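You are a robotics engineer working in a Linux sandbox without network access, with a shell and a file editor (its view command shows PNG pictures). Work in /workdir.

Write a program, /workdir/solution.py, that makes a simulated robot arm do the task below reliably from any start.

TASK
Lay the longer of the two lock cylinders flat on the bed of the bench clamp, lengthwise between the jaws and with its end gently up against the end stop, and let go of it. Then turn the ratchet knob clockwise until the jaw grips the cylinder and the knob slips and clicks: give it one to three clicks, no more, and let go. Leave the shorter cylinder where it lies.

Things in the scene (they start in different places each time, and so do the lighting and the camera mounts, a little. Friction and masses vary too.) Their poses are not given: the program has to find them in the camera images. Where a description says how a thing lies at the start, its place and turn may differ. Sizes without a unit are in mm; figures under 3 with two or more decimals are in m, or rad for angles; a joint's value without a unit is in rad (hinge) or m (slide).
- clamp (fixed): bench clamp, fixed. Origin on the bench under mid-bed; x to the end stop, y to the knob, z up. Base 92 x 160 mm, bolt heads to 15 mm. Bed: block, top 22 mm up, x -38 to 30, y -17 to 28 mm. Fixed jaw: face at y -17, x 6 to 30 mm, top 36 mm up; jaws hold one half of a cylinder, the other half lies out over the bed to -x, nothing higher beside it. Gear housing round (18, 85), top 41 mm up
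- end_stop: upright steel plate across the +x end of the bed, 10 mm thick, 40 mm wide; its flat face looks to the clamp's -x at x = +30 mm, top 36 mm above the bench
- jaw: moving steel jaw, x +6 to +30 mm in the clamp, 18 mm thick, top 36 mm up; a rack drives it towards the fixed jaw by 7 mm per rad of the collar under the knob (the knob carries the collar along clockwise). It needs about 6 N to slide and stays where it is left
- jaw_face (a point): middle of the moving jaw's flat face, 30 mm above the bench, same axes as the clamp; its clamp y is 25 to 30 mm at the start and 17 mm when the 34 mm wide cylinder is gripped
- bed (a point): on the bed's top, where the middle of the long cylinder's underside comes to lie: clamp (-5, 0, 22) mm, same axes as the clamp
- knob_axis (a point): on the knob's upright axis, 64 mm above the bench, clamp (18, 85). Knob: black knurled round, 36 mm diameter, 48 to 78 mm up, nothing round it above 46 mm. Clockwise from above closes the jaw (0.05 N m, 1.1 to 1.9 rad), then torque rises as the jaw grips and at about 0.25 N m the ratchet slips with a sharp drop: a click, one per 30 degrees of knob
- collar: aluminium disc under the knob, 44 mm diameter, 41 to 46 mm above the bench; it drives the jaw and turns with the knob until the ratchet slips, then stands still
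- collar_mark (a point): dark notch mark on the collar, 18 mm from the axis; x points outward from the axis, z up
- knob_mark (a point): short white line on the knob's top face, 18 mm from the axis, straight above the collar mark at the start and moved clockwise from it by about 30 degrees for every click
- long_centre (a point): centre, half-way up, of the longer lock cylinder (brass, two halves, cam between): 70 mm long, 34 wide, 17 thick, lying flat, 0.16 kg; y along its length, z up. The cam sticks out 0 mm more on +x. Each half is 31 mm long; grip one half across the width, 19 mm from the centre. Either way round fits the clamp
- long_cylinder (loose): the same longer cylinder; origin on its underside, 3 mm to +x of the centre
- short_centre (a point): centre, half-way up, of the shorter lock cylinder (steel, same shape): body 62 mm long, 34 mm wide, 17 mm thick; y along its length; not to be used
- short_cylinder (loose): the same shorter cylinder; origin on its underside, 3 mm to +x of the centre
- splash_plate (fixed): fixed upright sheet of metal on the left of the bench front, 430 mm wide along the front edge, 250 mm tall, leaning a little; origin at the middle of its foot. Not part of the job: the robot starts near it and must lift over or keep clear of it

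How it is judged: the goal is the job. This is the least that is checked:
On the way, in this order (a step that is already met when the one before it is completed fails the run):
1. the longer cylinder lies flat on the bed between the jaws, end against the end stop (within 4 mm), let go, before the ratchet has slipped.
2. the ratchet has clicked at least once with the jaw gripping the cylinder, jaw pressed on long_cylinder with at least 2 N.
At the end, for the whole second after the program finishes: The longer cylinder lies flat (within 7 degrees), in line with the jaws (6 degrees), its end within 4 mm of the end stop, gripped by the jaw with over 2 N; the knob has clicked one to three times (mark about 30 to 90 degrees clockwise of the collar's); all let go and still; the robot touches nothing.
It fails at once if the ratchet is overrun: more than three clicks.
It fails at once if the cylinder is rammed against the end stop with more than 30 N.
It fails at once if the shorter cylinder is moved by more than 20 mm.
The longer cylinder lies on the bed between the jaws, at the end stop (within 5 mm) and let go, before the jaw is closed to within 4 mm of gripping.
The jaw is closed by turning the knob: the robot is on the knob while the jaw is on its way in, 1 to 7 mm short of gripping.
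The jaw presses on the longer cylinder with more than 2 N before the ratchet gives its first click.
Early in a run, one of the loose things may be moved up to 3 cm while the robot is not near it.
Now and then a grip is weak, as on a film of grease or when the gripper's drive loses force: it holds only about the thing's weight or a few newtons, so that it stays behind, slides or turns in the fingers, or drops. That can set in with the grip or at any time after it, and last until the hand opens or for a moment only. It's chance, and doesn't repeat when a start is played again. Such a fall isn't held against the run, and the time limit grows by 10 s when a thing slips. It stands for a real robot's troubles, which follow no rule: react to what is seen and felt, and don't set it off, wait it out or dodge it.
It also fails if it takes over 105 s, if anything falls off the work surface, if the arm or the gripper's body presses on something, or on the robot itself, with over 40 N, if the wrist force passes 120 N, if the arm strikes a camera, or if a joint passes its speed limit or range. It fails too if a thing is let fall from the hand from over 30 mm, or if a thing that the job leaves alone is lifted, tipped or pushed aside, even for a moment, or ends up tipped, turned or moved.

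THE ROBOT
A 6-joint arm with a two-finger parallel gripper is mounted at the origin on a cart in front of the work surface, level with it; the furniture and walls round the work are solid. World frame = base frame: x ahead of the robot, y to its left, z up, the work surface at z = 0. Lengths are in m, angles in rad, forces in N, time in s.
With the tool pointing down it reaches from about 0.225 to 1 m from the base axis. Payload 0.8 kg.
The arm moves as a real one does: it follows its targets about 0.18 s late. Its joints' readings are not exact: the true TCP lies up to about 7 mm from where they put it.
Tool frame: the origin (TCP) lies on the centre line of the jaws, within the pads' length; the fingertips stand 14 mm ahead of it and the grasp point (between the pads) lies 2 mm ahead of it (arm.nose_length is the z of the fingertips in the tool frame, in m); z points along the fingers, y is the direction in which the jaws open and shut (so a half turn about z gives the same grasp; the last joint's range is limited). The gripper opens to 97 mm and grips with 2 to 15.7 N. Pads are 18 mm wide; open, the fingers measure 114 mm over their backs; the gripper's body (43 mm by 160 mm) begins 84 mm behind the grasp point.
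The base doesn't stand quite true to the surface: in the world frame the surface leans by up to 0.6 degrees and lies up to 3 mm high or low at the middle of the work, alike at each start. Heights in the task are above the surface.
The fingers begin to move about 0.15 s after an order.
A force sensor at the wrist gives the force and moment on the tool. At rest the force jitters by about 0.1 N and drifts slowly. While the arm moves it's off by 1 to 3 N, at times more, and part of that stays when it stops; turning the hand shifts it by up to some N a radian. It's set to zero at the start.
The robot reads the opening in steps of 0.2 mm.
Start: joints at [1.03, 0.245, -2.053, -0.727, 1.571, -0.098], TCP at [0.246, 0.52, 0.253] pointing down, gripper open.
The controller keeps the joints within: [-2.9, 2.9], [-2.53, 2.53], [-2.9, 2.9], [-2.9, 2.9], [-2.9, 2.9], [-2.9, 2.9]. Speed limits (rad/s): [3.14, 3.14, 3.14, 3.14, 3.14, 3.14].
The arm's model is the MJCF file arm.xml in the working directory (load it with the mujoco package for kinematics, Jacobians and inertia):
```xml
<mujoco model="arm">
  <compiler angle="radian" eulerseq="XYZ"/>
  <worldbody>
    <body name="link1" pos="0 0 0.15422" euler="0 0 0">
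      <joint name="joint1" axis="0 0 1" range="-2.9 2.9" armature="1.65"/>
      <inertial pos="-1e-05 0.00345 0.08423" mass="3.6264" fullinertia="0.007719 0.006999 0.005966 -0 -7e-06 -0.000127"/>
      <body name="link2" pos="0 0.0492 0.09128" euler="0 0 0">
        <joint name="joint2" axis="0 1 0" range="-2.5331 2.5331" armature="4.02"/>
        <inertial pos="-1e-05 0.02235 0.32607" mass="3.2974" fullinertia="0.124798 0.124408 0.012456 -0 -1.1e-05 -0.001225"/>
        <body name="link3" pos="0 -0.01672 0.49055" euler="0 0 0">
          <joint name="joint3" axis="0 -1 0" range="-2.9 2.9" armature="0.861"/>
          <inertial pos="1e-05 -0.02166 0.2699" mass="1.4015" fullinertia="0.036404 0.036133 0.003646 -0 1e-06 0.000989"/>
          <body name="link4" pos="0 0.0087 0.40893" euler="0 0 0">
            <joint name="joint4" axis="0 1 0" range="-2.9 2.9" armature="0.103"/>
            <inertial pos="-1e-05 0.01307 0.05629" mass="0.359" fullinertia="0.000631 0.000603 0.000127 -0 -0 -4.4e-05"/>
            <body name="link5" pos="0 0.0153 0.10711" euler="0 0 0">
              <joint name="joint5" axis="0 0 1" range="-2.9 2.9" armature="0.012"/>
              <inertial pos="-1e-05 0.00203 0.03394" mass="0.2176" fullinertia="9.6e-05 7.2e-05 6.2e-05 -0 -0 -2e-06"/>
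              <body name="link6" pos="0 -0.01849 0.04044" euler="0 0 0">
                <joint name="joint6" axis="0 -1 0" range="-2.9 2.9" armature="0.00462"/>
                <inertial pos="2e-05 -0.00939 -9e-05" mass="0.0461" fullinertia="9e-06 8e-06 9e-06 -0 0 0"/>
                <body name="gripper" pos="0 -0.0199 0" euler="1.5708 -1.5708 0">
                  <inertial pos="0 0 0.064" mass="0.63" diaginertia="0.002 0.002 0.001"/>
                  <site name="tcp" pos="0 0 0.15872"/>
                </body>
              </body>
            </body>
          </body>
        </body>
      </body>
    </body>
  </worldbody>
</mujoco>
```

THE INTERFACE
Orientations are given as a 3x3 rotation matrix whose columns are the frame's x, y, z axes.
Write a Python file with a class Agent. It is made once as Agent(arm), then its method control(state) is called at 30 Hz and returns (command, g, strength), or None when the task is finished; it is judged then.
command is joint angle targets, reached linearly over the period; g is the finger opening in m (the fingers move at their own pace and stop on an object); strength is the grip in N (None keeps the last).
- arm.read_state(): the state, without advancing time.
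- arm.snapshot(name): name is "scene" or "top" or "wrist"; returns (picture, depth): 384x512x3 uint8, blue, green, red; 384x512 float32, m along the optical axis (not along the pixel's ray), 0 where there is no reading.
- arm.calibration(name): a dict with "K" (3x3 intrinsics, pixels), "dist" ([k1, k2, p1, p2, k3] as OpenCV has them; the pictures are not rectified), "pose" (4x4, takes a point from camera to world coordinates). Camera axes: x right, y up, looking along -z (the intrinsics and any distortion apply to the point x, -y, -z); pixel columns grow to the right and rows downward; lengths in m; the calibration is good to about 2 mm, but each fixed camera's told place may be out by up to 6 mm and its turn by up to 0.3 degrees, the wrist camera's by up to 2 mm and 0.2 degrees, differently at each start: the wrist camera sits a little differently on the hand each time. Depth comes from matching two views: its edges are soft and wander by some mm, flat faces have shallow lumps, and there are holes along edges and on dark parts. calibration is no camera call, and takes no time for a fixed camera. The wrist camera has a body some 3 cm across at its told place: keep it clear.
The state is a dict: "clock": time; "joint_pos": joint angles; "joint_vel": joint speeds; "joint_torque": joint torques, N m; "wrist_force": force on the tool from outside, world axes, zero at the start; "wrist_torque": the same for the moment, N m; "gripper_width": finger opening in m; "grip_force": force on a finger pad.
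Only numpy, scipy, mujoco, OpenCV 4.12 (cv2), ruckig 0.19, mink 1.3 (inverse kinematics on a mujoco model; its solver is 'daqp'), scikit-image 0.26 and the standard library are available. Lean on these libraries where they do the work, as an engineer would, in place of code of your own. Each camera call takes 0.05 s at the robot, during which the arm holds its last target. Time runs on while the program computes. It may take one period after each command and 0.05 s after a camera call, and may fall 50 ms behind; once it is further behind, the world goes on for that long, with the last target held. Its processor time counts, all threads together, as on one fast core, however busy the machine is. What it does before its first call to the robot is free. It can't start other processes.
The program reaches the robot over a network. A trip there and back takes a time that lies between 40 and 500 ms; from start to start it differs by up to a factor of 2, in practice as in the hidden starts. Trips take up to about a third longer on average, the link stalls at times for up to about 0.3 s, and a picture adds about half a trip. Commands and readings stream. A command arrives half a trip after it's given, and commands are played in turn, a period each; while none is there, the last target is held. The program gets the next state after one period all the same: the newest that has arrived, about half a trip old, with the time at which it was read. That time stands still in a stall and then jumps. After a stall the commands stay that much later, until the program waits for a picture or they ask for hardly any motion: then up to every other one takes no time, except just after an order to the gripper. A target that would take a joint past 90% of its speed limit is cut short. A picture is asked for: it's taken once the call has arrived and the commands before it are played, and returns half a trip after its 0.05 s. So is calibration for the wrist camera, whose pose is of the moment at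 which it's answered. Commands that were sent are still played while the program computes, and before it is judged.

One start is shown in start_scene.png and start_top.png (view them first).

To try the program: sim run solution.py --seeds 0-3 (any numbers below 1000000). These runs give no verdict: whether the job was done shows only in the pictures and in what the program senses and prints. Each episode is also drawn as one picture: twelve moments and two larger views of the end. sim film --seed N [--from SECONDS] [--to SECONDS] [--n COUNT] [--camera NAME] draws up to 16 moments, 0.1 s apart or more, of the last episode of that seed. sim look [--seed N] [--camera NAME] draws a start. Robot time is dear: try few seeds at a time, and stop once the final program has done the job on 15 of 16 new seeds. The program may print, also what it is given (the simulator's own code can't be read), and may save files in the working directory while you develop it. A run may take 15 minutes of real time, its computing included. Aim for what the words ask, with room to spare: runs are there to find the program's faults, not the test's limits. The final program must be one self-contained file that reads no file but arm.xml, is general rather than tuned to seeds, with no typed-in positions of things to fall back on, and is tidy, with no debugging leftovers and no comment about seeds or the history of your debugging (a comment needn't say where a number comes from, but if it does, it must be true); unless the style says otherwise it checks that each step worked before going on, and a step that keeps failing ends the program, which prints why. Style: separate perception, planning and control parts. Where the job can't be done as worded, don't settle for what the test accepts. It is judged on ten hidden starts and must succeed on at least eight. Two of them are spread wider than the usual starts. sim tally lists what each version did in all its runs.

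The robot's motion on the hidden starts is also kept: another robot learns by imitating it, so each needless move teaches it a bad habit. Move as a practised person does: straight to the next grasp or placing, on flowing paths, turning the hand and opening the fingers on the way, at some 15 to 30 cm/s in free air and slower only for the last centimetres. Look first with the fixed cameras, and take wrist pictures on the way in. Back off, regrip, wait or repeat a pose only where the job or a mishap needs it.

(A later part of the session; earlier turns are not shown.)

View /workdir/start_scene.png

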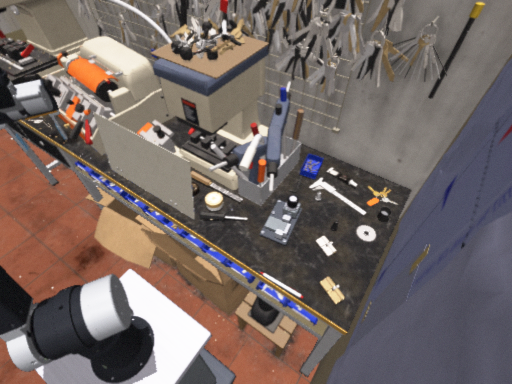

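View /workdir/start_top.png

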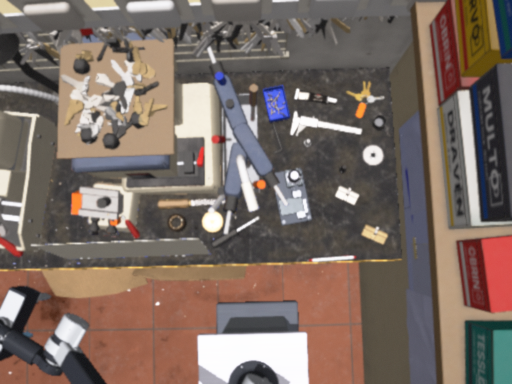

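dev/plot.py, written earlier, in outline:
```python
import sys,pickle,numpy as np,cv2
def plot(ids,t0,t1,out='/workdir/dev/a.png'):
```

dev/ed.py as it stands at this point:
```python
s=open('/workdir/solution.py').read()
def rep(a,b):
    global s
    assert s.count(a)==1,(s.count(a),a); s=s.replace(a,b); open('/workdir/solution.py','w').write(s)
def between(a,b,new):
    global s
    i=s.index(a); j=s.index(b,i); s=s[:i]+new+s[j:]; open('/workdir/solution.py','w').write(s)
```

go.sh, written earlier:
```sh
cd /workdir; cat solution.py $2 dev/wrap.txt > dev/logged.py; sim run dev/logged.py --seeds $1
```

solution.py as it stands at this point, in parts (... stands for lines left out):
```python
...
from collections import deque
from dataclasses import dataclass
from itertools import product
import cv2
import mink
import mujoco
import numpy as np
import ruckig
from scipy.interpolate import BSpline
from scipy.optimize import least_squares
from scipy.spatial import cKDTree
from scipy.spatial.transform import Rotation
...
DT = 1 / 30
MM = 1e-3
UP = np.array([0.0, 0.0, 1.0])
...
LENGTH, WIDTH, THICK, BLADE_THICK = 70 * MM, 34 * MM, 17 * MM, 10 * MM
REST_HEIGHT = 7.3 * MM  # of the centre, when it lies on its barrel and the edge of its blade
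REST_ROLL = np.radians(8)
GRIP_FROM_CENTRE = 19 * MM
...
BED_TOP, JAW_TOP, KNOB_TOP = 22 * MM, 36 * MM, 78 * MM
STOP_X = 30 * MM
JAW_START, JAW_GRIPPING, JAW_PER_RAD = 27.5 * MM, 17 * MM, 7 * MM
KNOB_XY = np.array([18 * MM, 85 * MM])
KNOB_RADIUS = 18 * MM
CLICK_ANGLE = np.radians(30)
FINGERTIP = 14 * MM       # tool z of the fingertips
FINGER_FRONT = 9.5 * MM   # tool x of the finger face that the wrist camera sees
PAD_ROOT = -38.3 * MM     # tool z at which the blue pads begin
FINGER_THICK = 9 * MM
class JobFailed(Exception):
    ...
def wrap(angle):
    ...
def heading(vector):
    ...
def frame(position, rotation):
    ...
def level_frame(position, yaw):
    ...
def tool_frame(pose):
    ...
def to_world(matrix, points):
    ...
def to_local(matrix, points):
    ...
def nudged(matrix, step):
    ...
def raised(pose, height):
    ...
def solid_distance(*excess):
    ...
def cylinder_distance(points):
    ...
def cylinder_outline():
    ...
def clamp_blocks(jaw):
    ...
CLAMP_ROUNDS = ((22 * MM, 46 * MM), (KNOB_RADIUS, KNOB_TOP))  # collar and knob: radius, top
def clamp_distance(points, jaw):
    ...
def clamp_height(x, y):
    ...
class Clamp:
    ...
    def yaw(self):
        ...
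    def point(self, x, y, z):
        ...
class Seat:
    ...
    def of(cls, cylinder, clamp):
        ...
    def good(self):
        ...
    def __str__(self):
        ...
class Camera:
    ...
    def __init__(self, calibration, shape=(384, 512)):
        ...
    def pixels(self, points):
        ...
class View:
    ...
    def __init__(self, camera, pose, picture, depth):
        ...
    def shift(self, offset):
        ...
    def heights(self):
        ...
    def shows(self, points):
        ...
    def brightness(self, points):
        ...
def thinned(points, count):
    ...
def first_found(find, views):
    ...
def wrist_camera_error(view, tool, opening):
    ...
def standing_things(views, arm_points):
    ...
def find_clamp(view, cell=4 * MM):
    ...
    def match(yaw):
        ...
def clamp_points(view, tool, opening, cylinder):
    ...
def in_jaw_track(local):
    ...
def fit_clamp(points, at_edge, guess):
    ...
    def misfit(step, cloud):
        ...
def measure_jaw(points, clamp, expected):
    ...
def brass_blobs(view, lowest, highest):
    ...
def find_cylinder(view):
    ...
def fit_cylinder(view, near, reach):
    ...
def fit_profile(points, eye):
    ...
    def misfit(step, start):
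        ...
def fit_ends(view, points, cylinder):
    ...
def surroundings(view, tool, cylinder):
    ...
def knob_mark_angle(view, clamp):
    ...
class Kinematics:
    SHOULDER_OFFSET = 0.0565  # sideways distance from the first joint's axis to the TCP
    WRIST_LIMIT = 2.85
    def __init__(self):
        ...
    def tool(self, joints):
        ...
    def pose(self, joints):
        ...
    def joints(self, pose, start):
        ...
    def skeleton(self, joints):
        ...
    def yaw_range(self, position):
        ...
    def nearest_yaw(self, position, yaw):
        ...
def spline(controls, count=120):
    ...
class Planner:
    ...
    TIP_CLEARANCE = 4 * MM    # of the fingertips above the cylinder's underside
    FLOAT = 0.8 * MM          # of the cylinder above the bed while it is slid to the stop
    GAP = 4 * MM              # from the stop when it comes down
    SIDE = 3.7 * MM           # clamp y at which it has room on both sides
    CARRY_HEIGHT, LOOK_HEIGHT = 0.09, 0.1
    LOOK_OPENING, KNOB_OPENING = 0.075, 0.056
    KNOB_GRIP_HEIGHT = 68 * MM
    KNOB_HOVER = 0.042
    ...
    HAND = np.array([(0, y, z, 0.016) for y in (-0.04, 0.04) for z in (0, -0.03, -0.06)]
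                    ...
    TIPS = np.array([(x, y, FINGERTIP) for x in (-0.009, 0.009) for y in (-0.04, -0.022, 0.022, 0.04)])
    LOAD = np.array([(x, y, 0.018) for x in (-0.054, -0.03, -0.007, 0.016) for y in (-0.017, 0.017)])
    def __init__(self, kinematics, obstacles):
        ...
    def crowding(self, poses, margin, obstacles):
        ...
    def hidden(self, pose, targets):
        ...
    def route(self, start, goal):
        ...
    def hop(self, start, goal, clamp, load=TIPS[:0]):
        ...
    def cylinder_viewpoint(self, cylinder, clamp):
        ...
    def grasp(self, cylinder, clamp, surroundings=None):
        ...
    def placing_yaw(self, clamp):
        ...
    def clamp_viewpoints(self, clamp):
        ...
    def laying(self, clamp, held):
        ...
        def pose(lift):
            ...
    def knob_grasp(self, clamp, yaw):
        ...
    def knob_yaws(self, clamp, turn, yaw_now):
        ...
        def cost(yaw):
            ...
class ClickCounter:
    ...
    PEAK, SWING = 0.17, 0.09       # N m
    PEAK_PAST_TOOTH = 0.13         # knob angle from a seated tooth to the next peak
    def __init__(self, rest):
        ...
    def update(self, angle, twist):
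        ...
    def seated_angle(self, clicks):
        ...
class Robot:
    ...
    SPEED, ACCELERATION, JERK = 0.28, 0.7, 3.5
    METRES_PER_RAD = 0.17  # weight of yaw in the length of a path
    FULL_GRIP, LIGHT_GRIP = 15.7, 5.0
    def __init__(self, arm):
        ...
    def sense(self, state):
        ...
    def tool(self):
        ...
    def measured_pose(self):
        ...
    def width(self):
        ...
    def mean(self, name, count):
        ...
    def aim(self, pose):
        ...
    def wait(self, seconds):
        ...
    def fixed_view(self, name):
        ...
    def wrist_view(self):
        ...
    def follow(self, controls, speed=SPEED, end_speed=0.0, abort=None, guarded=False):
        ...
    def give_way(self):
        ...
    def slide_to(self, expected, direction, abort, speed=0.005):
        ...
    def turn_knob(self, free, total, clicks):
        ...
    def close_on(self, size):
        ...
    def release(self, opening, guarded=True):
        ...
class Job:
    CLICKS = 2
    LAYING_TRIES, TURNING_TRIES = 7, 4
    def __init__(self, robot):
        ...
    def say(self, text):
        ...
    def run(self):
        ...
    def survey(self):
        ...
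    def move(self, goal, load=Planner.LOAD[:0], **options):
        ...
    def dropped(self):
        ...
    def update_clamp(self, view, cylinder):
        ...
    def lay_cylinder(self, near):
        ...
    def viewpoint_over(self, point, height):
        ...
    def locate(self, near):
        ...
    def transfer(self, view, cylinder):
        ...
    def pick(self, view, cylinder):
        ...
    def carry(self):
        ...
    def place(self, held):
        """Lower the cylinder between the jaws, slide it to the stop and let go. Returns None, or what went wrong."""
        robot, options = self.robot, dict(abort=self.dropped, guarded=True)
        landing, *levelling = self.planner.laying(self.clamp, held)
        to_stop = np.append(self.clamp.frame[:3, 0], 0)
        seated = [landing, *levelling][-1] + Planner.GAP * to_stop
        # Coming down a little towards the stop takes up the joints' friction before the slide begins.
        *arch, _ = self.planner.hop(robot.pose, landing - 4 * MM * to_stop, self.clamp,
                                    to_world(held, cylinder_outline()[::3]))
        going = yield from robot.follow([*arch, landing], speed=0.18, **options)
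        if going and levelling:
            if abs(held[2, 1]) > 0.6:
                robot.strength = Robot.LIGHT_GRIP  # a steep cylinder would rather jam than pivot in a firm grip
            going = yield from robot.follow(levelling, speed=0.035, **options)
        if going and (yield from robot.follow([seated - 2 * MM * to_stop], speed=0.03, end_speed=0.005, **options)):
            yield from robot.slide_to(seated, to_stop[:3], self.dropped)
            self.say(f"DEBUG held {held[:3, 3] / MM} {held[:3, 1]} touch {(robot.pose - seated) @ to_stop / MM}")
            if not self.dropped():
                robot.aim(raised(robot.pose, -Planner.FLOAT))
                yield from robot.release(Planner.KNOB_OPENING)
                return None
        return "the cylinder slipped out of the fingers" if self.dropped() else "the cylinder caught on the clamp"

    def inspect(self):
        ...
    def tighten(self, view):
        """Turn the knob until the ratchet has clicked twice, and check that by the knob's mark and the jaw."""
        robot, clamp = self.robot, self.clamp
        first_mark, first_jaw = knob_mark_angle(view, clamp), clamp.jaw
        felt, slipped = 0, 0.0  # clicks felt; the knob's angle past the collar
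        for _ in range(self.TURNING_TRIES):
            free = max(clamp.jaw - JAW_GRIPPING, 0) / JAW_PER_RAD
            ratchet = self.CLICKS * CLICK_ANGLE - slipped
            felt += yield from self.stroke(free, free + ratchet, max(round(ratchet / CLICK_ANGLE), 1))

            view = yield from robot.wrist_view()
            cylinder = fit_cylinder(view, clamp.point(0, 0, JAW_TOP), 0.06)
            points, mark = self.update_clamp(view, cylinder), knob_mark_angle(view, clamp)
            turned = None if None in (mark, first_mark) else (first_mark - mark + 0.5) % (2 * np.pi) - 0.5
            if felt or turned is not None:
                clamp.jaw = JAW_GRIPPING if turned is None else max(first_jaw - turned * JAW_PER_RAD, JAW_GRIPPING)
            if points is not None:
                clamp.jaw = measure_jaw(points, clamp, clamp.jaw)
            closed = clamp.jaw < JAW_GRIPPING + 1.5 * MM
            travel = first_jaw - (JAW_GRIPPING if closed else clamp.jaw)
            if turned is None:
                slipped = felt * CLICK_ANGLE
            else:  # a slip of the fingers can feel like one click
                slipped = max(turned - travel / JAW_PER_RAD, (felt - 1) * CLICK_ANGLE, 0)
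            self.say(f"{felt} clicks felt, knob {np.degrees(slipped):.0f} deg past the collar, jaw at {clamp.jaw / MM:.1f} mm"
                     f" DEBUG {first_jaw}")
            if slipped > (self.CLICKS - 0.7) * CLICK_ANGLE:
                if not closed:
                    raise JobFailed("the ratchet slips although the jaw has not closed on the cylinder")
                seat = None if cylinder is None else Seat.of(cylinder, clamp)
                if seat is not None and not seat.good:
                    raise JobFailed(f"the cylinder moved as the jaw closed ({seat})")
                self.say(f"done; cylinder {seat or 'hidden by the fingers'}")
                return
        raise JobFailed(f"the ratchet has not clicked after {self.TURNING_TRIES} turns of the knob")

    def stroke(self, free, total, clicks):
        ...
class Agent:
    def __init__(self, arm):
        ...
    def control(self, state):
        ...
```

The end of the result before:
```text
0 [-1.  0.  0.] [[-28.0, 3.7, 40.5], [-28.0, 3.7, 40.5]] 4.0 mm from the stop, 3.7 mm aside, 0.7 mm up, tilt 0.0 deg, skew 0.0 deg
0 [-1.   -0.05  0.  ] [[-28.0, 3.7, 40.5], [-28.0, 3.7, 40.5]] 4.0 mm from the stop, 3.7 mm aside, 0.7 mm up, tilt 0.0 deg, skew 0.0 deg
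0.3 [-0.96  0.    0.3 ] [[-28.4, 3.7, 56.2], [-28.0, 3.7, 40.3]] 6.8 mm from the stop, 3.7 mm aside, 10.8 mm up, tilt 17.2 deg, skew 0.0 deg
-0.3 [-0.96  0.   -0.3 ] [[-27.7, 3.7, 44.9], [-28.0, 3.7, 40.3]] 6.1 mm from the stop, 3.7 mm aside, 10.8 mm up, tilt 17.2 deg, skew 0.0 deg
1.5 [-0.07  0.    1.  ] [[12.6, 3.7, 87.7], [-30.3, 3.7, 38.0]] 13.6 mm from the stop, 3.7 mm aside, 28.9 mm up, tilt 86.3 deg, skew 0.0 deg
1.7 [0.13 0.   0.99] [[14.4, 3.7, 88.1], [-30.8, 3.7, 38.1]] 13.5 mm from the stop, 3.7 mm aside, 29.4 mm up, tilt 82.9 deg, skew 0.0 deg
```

```bash
cd /workdir; bash dev/go.sh 0-3 dev/fault.txt
```

```text
seed 0: ran (30.43 s, 0.51 s of it while the program computed)
  peaks (forces smoothed over 0.04 s; joint_speed as a share of its limit): {'wrist_N': 32.09, 'joint_speed': 0.45}
  printed:
    mode [('place', 0.55, 0.85, 'open')]
    log 98787
      9.3 s: the cylinder caught on the clamp
     13.5 s: the cylinder slipped out of the fingers
     20.7 s: DEBUG held [-19.6539   0.2986  10.8358] [ 1.     -0.0033 -0.0084] touch -0.24142451072943494
     22.7 s: cylinder laid: 0.3 mm from the stop, 3.6 mm aside, -0.2 mm up, tilt 0.6 deg, skew 0.5 deg
     28.9 s: 2 clicks felt, knob 62 deg past the collar, jaw at 16.5 mm DEBUG 0.025750000000000002
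     28.9 s: done; cylinder -0.2 mm from the stop, 1.1 mm aside, -0.1 mm up, tilt 1.5 deg, skew 1.2 deg
seed 1: ran (22.3 s, 0.39 s of it while the program computed)
  peaks (forces smoothed over 0.04 s; joint_speed as a share of its limit): {'wrist_N': 15.69, 'joint_speed': 0.45}
  printed:
    mode [('carry', 0.3, 9, 3.2)]
    log 96328
     13.0 s: DEBUG held [-5.3119  1.0335 27.5755] [ 0.4989 -0.0324 -0.866 ] touch -0.816189779506713
     15.0 s: cylinder laid: 0.0 mm from the stop, 0.2 mm aside, -0.1 mm up, tilt 1.2 deg, skew 2.1 deg
     20.9 s: 2 clicks felt, knob 61 deg past the collar, jaw at 16.5 mm DEBUG 0.0285
     20.9 s: done; cylinder -0.4 mm from the stop, 0.3 mm aside, -0.2 mm up, tilt 0.7 deg, skew 0.2 deg
seed 2: ran (31.15 s, 0.41 s of it while the program computed)
  peaks (forces smoothed over 0.04 s; joint_speed as a share of its limit): {'wrist_N': 33.67, 'joint_speed': 0.53}
  printed:
    mode [('place', 0.35, 0.65, 'open')]
    log 60474
      9.9 s: the cylinder slipped out of the fingers
     21.5 s: DEBUG held [-16.3837   1.1183  18.789 ] [-0.9257  0.0301  0.377 ] touch -1.839243228028996
     23.6 s: cylinder laid: 0.2 mm from the stop, 3.6 mm aside, -0.1 mm up, tilt 1.0 deg, skew 0.9 deg
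     29.6 s: 2 clicks felt, knob 61 deg past the collar, jaw at 17.2 mm DEBUG 0.027
     29.6 s: done; cylinder 0.6 mm from the stop, 0.2 mm aside, -0.2 mm up, tilt 0.3 deg, skew 0.4 deg
seed 3: ran (22.88 s, 0.33 s of it while the program computed)
  peaks (forces smoothed over 0.04 s; joint_speed as a share of its limit): {'wrist_N': 23.13, 'joint_speed': 0.45}
  printed:
    mode [('carry', 0.0, 9, 2.5)]
    log 12724
     13.1 s: DEBUG held [ 1.2504  0.5831 31.5482] [-0.2237  0.0241  0.9744] touch 0.23223683721118052
     15.2 s: cylinder laid: -0.2 mm from the stop, 0.8 mm aside, -0.2 mm up, tilt 0.9 deg, skew 1.2 deg
     21.4 s: 2 clicks felt, knob 61 deg past the collar, jaw at 16.5 mm DEBUG 0.029500000000000002
     21.4 s: done; cylinder -0.8 mm from the stop, 0.4 mm aside, -0.2 mm up, tilt 1.1 deg, skew 0.1 deg
seed 0 drawn, picture: /workdir/pics/film_28_0.png
seed 1 drawn, picture: /workdir/pics/film_28_1.png
seed 2 drawn, picture: /workdir/pics/film_28_2.png
seed 3 drawn, picture: /workdir/pics/film_28_3.png
4 run
```

```bash
cd /workdir; python -c "
import sys; sys.path.insert(0,'dev'); import plot; plot.pics(['98787','60474'])"; cd dev; python - <<'E'
from ed import *
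import re
rep('''            self.say(f"DEBUG held {held[:3, 3] / MM} {held[:3, 1]} touch {(robot.pose - seated) @ to_stop / MM}")\n''','')
rep('''            self.say(f"{felt} clicks felt, knob {np.degrees(slipped):.0f} deg past the collar, jaw at {clamp.jaw / MM:.1f} mm"
                     f" DEBUG {first_jaw}")
''','''            self.say(f"{felt} clicks felt, knob {np.degrees(slipped):.0f} deg past the collar, "
                     f"jaw at {clamp.jaw / MM:.1f} mm")
''')
E
cd ..; awk 'length>120{print FILENAME": "FNR}' solution.py; sed -n '/^# Control/,$p' solution.py
```

View /workdir/dev/b.png

```text
# Control
# ------------------------------------------------------------------------------------------------
class ClickCounter:
    """Counts the ratchet's clicks: each is a peak of the wrist's twist followed by a deep drop."""
    PEAK, SWING = 0.17, 0.09       # N m
    PEAK_PAST_TOOTH = 0.13         # knob angle from a seated tooth to the next peak

    def __init__(self, rest):
        self.rest, self.count = rest, 0
        self.rising, self.extreme, self.peak_angle = True, 0.0, 0.0

    def update(self, angle, twist):
        """Take one reading; True if it completes a click."""
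        twist -= self.rest
        if (twist > self.extreme) == self.rising:
            self.extreme = twist
            self.peak_angle = angle if self.rising else self.peak_angle
        elif abs(twist - self.extreme) > self.SWING and (self.extreme > self.PEAK or not self.rising):
            self.count += self.rising
            self.rising, self.extreme = not self.rising, twist
            return not self.rising
        return False

    def seated_angle(self, clicks):
        """The angle at which the ratchet will sit in its tooth after this many clicks in all."""
        return self.peak_angle - self.PEAK_PAST_TOOTH + (clicks - self.count + 1) * CLICK_ANGLE


class Robot:
    """Motion and sensing primitives. The generators among them yield once per control period."""
    SPEED, ACCELERATION, JERK = 0.28, 0.7, 3.5
    METRES_PER_RAD = 0.17  # weight of yaw in the length of a path
    FULL_GRIP, LIGHT_GRIP = 15.7, 5.0

    def __init__(self, arm):
        self.arm = arm
        self.kinematics = Kinematics()
        calibration = arm.calibration("wrist")
        self.state = arm.read_state()
        self.recent = deque([self.state], maxlen=8)
        self.fresh = True
        self.joints = np.array(self.state["joint_pos"])
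        self.pose = self.kinematics.pose(self.joints)
        self.opening, self.strength = self.state["gripper_width"], self.FULL_GRIP
        self.wrist_camera = Camera(calibration)
        self.wrist_mount = np.linalg.inv(self.tool) @ calibration["pose"]
        self.mount_checked = False
        self.rest_force, self.rest_twist = np.zeros(3), 0.0  # wrist readings at the last standstill in free air

    def sense(self, state):
        self.fresh = state["clock"] > self.state["clock"]
        self.state = state
        if self.fresh:
            self.recent.append(state)

    @property
    def tool(self):
        return self.kinematics.tool(self.state["joint_pos"])

    @property
    def measured_pose(self):
        return self.kinematics.pose(self.state["joint_pos"])

    @property
    def width(self):
        return self.state["gripper_width"]

    def mean(self, name, count):
        return np.mean([state[name] for state in self.recent][-count:], axis=0)

    def aim(self, pose):
        self.pose = np.array(pose)
        self.joints = self.kinematics.joints(self.pose, self.joints)

    def wait(self, seconds):
        for _ in range(round(seconds / DT)):
            yield

    def fixed_view(self, name):
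        calibration = self.arm.calibration(name)
        return View(Camera(calibration), calibration["pose"], *self.arm.snapshot(name))

    def wrist_view(self):
        yield from self.wait(0.2)
        picture, depth = self.arm.snapshot("wrist")
        self.sense(self.arm.read_state())
        self.rest_force, self.rest_twist = self.state["wrist_force"], self.state["wrist_torque"][2]
        tool = self.tool
        view = View(self.wrist_camera, tool @ self.wrist_mount, picture, depth)
        if not self.mount_checked:
            error = wrist_camera_error(view, tool, self.width)
            self.wrist_mount[:3, 3] -= error
            view.shift(-tool[:3, :3] @ error)
            self.mount_checked = True
        return view

    def follow(self, controls, speed=SPEED, end_speed=0.0, abort=None, guarded=False):
        """Move along the spline from the present pose through the control poses.

        Returns False if abort() brings it to a stop or, when guarded, if the hand strikes something below it.
        """
        poses = spline([self.pose, *controls])
        steps = np.linalg.norm(np.diff(poses, axis=0) * [1, 1, 1, self.METRES_PER_RAD], axis=1)
        lengths = np.r_[0, np.cumsum(steps)]
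        generator, wish, now = ruckig.Ruckig(1, DT), ruckig.InputParameter(1), ruckig.OutputParameter(1)
        wish.target_position, wish.target_velocity = [lengths[-1]], [end_speed]
        wish.max_velocity, wish.max_acceleration, wish.max_jerk = [speed], [self.ACCELERATION], [self.JERK]
        completed, result = True, ruckig.Result.Working
        while result == ruckig.Result.Working:
            if guarded and self.give_way():
                return False
            if completed and abort is not None and abort():
                completed = False
                wish.control_interface, wish.target_velocity = ruckig.ControlInterface.Velocity, [0.0]
            result = generator.update(wish, now)
            now.pass_to_input(wish)
            self.aim([np.interp(now.new_position[0], lengths, column) for column in poses.T])
            yield
        return completed

    def give_way(self):
        """If the hand is pressing down on something, take the target back above where it is; True if so."""
        if (self.mean("wrist_force", 2) - self.rest_force)[2] < 12:
            return False
        self.aim([*self.measured_pose[:2], max(self.pose[2], self.measured_pose[2] + 3 * MM), self.pose[3]])
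        return True

    def slide_to(self, expected, direction, abort, speed=0.005):
        """Creep towards a contact expected at a pose, easing off the surface below, and rest at the contact."""
        for _ in range(round(4 / DT)):
            force = self.mean("wrist_force", 2) - self.rest_force
            past = (self.measured_pose - expected)[:3] @ direction
            if -force @ direction > (2.5 if past > -3 * MM else 7) or past > 4 * MM or abort() or self.give_way():
                break
            if self.fresh:
                ahead = (self.pose - expected)[:3] @ direction
                velocity = speed * direction * (ahead < 7 * MM) + 0.004 * UP * (force[2] > 3)
                self.aim(self.pose + np.append(velocity, 0) * DT)
            yield
        self.aim([*self.measured_pose[:2], *self.pose[2:]])

    def turn_knob(self, free, total, clicks):
        """Turn clockwise, briskly for the angle `free`, until `clicks` have been felt or by a little over `total`.

        The hand gives way to sideways forces, so that it stays on the knob's axis. Returns the clicks felt.
        """
        start, counter = self.pose.copy(), ClickCounter(self.rest_twist)
        limit = min(total + 0.3, start[3] - self.kinematics.yaw_range(start[:3])[0])
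        generator, wish, now = ruckig.Ruckig(1, DT), ruckig.InputParameter(1), ruckig.OutputParameter(1)
        wish.max_acceleration, wish.max_jerk = [5.0], [40.0]
        goal, give, waited = limit, np.zeros(3), 0.0
        while waited < 1.0:
            turned, sent = start[3] - self.measured_pose[3], wish.current_position[0]
            if self.fresh:
                if counter.update(turned, self.state["wrist_torque"][2]):
                    goal = min(goal, counter.seated_angle(clicks))
                if self.mean("grip_force", 4) < self.strength / 2:
                    goal = min(goal, sent + 0.1)
                force = self.mean("wrist_force", 3) - self.rest_force
                give = np.clip(give + 6e-5 * DT * (force - np.clip(force, -2, 2)), -4 * MM, 4 * MM)
            wish.target_position = [max(goal, sent)]
            wish.max_velocity = [1.4 if sent < free - 0.1 else 0.8]
            generator.update(wish, now)
            now.pass_to_input(wish)
            self.aim(start + [*give, -now.new_position[0]])
            if sent > goal - 1e-3:
                if sent - turned < 0.05:
                    break
                waited += DT
            yield
        return counter.count

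    def close_on(self, size):
        """Close the fingers; True if they come to rest on something of about this size."""
        self.opening, self.strength = 0.0, self.FULL_GRIP
        for _ in range(round(2.5 / DT)):
            yield
            widths = [state["gripper_width"] for state in self.recent][-3:]
            if self.width < size - 8 * MM:
                return False
            if np.ptp(widths) < 0.3 * MM and self.state["grip_force"] > 0.6 * self.strength:
                break
        return abs(self.width - size) < 6 * MM

    def release(self, opening, guarded=True):
        """Open the fingers, and wait until they are seen to let go."""
        held_at, self.opening = self.width, opening
        for _ in range(round(1.5 / DT)):
            if guarded:
                self.give_way()
            yield
            if self.width > min(held_at + 3 * MM, opening - 2 * MM):
                return
        raise JobFailed("the fingers do not open")


# ------------------------------------------------------------------------------------------------
# The job
# ------------------------------------------------------------------------------------------------
class Job:
    CLICKS = 2
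    LAYING_TRIES, TURNING_TRIES = 7, 4

    def __init__(self, robot):
        self.robot = robot
        self.planner = self.clamp = None
        self.lost_at = None  # where the hand was when the cylinder left it

    def say(self, text):
        print(f"{self.robot.state['clock']:5.1f} s: {text}")

    def run(self):
        rough = self.survey()
        self.robot.opening = Planner.LOOK_OPENING
        viewpoint = self.planner.cylinder_viewpoint(rough, self.clamp)
        yield from self.robot.follow(self.planner.route(self.robot.pose, viewpoint)[1:])
        view = yield from self.lay_cylinder(rough[:3, 3])
        yield from self.tighten(view)

    def survey(self):
        """Find the clamp, the obstacles and, roughly, the cylinder with the fixed cameras."""
        robot = self.robot
        views = [robot.fixed_view("top"), robot.fixed_view("scene")]
        self.clamp, cylinder = first_found(find_clamp, views), first_found(find_cylinder, views)
        if self.clamp is None or cylinder is None:
            raise JobFailed("cannot see the " + ("clamp" if self.clamp is None else "brass cylinder"))
        self.planner = Planner(robot.kinematics, standing_things(views, robot.kinematics.skeleton(robot.joints)))
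        return cylinder

    def move(self, goal, load=Planner.LOAD[:0], **options):
        return self.robot.follow(self.planner.hop(self.robot.pose, goal, self.clamp, load), **options)

    def dropped(self):
        if self.lost_at is None and self.robot.width < WIDTH - 6 * MM:
            self.lost_at = self.robot.measured_pose[:3]
        return self.lost_at is not None

    def update_clamp(self, view, cylinder):
        """Refit the clamp to a wrist view. Returns the points that were used, or None if the fit fails."""
        points, at_edge = clamp_points(view, self.robot.tool, self.robot.width, cylinder)
        fitted = fit_clamp(points, at_edge, self.clamp)
        if fitted is None:
            return None
        self.clamp.frame = fitted
        return points

    # Laying the cylinder in the clamp

    def lay_cylinder(self, near):
        """Get the cylinder onto the bed at the stop. Returns the view from above the knob that shows it there."""
        view, cylinder = yield from self.locate(near)
        for _ in range(self.LAYING_TRIES):
            trouble = yield from self.transfer(view, cylinder)
            if trouble is None:
                view, cylinder = yield from self.inspect()
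                seat = None if cylinder is None else Seat.of(cylinder, self.clamp)
                if seat is not None and seat.good:
                    self.say(f"cylinder laid: {seat}")
                    return view
                trouble = f"the cylinder is not seated ({seat or 'not in sight'})"
                near = self.clamp.point(-0.025, 0, JAW_TOP) if cylinder is None else cylinder[:3, 3]
            else:
                near = self.robot.measured_pose[:3] if self.lost_at is None else self.lost_at
                cylinder = None
            self.say(trouble)
            if cylinder is None:
                yield from self.robot.release(Planner.LOOK_OPENING)
                yield from self.move(self.viewpoint_over(near, 0.125))
                view, cylinder = yield from self.locate(near)
        raise JobFailed(f"could not lay the cylinder in {self.LAYING_TRIES} tries: {trouble}")

    def viewpoint_over(self, point, height):
        return np.array([*point[:2], height, self.robot.kinematics.nearest_yaw(point, self.robot.pose[3])])

    def locate(self, near):
        """Find the cylinder with the wrist camera; if need be from higher up, then by way of the fixed cameras."""
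        robot = self.robot
        for step in ("here", "higher", "fixed cameras"):
            if step == "higher":
                yield from self.move(self.viewpoint_over(near, 0.2))
            elif step == "fixed cameras":
                rough = first_found(find_cylinder, map(robot.fixed_view, ("top", "scene")))
                if rough is None:
                    break
                near = rough[:3, 3]
                yield from self.move(self.planner.cylinder_viewpoint(rough, self.clamp))
            view = yield from robot.wrist_view()
            cylinder = fit_cylinder(view, np.append(near[:2], 0.02), 0.2 if step == "higher" else 0.11)
            if cylinder is not None:
                return view, cylinder
        raise JobFailed("cannot find the brass cylinder")

    def transfer(self, view, cylinder):
        """Pick the cylinder up and lay it in the clamp. Returns None, or what went wrong."""
        self.lost_at = None
        if not (yield from self.pick(view, cylinder)):
            return "the grasp missed"
        held = yield from self.carry()
        if held is None:
            return "the cylinder slipped out of the fingers"
        return (yield from self.place(held))

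    def pick(self, view, cylinder):
        robot = self.robot
        if abs(cylinder[2, 0]) > 0.8:
            raise JobFailed("the cylinder stands on its edge, where it cannot be gripped across its width")
        grasp, robot.opening = self.planner.grasp(cylinder, self.clamp, surroundings(view, robot.tool, cylinder))
        return (yield from self.move(grasp, guarded=True)) and (yield from robot.close_on(WIDTH))

    def carry(self):
        """Take the cylinder to the clamp and see both. Returns its frame in the hand, or None if it is lost."""
        robot = self.robot
        for viewpoint in self.planner.clamp_viewpoints(self.clamp)[:3]:
            if not (yield from self.move(viewpoint, Planner.LOAD, abort=self.dropped)):
                return None
            view = yield from robot.wrist_view()
            if self.dropped():
                return None
            cylinder = fit_cylinder(view, robot.tool[:3, 3], 0.06)
            if cylinder is not None and self.update_clamp(view, cylinder) is not None:
                return np.linalg.inv(robot.tool) @ cylinder
        raise JobFailed("cannot see the clamp and the held cylinder together")

    def place(self, held):
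        """Lower the cylinder between the jaws, slide it to the stop and let go. Returns None, or what went wrong."""
        robot, options = self.robot, dict(abort=self.dropped, guarded=True)
        landing, *levelling = self.planner.laying(self.clamp, held)
        to_stop = np.append(self.clamp.frame[:3, 0], 0)
        seated = [landing, *levelling][-1] + Planner.GAP * to_stop
        # Coming down a little towards the stop takes up the joints' friction before the slide begins.
        *arch, _ = self.planner.hop(robot.pose, landing - 4 * MM * to_stop, self.clamp,
                                    to_world(held, cylinder_outline()[::3]))
        going = yield from robot.follow([*arch, landing], speed=0.18, **options)
        if going and levelling:
            if abs(held[2, 1]) > 0.6:
                robot.strength = Robot.LIGHT_GRIP  # a steep cylinder would rather jam than pivot in a firm grip
            going = yield from robot.follow(levelling, speed=0.035, **options)
        if going and (yield from robot.follow([seated - 2 * MM * to_stop], speed=0.03, end_speed=0.005, **options)):
            yield from robot.slide_to(seated, to_stop[:3], self.dropped)
            if not self.dropped():
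                robot.aim(raised(robot.pose, -Planner.FLOAT))
                yield from robot.release(Planner.KNOB_OPENING)
                return None
        return "the cylinder slipped out of the fingers" if self.dropped() else "the cylinder caught on the clamp"

    def inspect(self):
        """Go over the knob and look at the clamp. Returns the view and the cylinder's frame, or None for that."""
        turn = (JAW_START - JAW_GRIPPING) / JAW_PER_RAD + 5 * CLICK_ANGLE
        for yaw in self.planner.knob_yaws(self.clamp, turn, self.robot.pose[3])[:7:3]:
            yield from self.move(raised(self.planner.knob_grasp(self.clamp, yaw), Planner.KNOB_HOVER))
            view = yield from self.robot.wrist_view()
            cylinder = fit_cylinder(view, self.clamp.point(0, 0, JAW_TOP), 0.12)
            points = self.update_clamp(view, cylinder)
            if points is not None:
                self.clamp.jaw = measure_jaw(points, self.clamp, self.clamp.jaw)
                return view, cylinder
        raise JobFailed("cannot see the clamp from above the knob")

    # Tightening

    def tighten(self, view):
        """Turn the knob until the ratchet has clicked twice, and check that by the knob's mark and the jaw."""
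        robot, clamp = self.robot, self.clamp
        first_mark, first_jaw = knob_mark_angle(view, clamp), clamp.jaw
        felt, slipped = 0, 0.0  # clicks felt; the knob's angle past the collar
        for _ in range(self.TURNING_TRIES):
            free = max(clamp.jaw - JAW_GRIPPING, 0) / JAW_PER_RAD
            ratchet = self.CLICKS * CLICK_ANGLE - slipped
            felt += yield from self.stroke(free, free + ratchet, max(round(ratchet / CLICK_ANGLE), 1))

            view = yield from robot.wrist_view()
            cylinder = fit_cylinder(view, clamp.point(0, 0, JAW_TOP), 0.06)
            points, mark = self.update_clamp(view, cylinder), knob_mark_angle(view, clamp)
            turned = None if None in (mark, first_mark) else (first_mark - mark + 0.5) % (2 * np.pi) - 0.5
            if felt or turned is not None:
                clamp.jaw = JAW_GRIPPING if turned is None else max(first_jaw - turned * JAW_PER_RAD, JAW_GRIPPING)
            if points is not None:
                clamp.jaw = measure_jaw(points, clamp, clamp.jaw)
            closed = clamp.jaw < JAW_GRIPPING + 1.5 * MM
            travel = first_jaw - (JAW_GRIPPING if closed else clamp.jaw)
            if turned is None:
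                slipped = felt * CLICK_ANGLE
            else:  # a slip of the fingers can feel like one click
                slipped = max(turned - travel / JAW_PER_RAD, (felt - 1) * CLICK_ANGLE, 0)
            self.say(f"{felt} clicks felt, knob {np.degrees(slipped):.0f} deg past the collar, "
                     f"jaw at {clamp.jaw / MM:.1f} mm")
            if slipped > (self.CLICKS - 0.7) * CLICK_ANGLE:
                if not closed:
                    raise JobFailed("the ratchet slips although the jaw has not closed on the cylinder")
                seat = None if cylinder is None else Seat.of(cylinder, clamp)
                if seat is not None and not seat.good:
                    raise JobFailed(f"the cylinder moved as the jaw closed ({seat})")
                self.say(f"done; cylinder {seat or 'hidden by the fingers'}")
                return
        raise JobFailed(f"the ratchet has not clicked after {self.TURNING_TRIES} turns of the knob")

    def stroke(self, free, total, clicks):
        """Grip the knob, turn it, let go and rise. Returns the clicks felt."""
        robot, felt = self.robot, 0
        lowest, _ = robot.kinematics.yaw_range(robot.pose[:3])
        grasp = self.planner.knob_grasp(self.clamp, max(robot.pose[3], lowest + total + 0.3))
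        if (yield from robot.follow([raised(grasp, 0.035), raised(grasp, 0.025), grasp], guarded=True)):
            if (yield from robot.close_on(2 * KNOB_RADIUS)):
                felt = yield from robot.turn_knob(free, total, clicks)
        yield from robot.release(Planner.KNOB_OPENING, guarded=False)
        yield from robot.follow([np.array([*grasp[:2], grasp[2] + Planner.KNOB_HOVER, robot.pose[3]])])
        return felt


class Agent:
    def __init__(self, arm):
        cv2.setNumThreads(1)
        self.robot = Robot(arm)
        self.steps = Job(self.robot).run()

    def control(self, state):
        self.robot.sense(state)
        try:
            next(self.steps)
        except StopIteration:
            return None
        except JobFailed as failure:
            print(f"stopped: {failure}")
            return None
        return self.robot.joints, self.robot.opening, self.robot.strength
```

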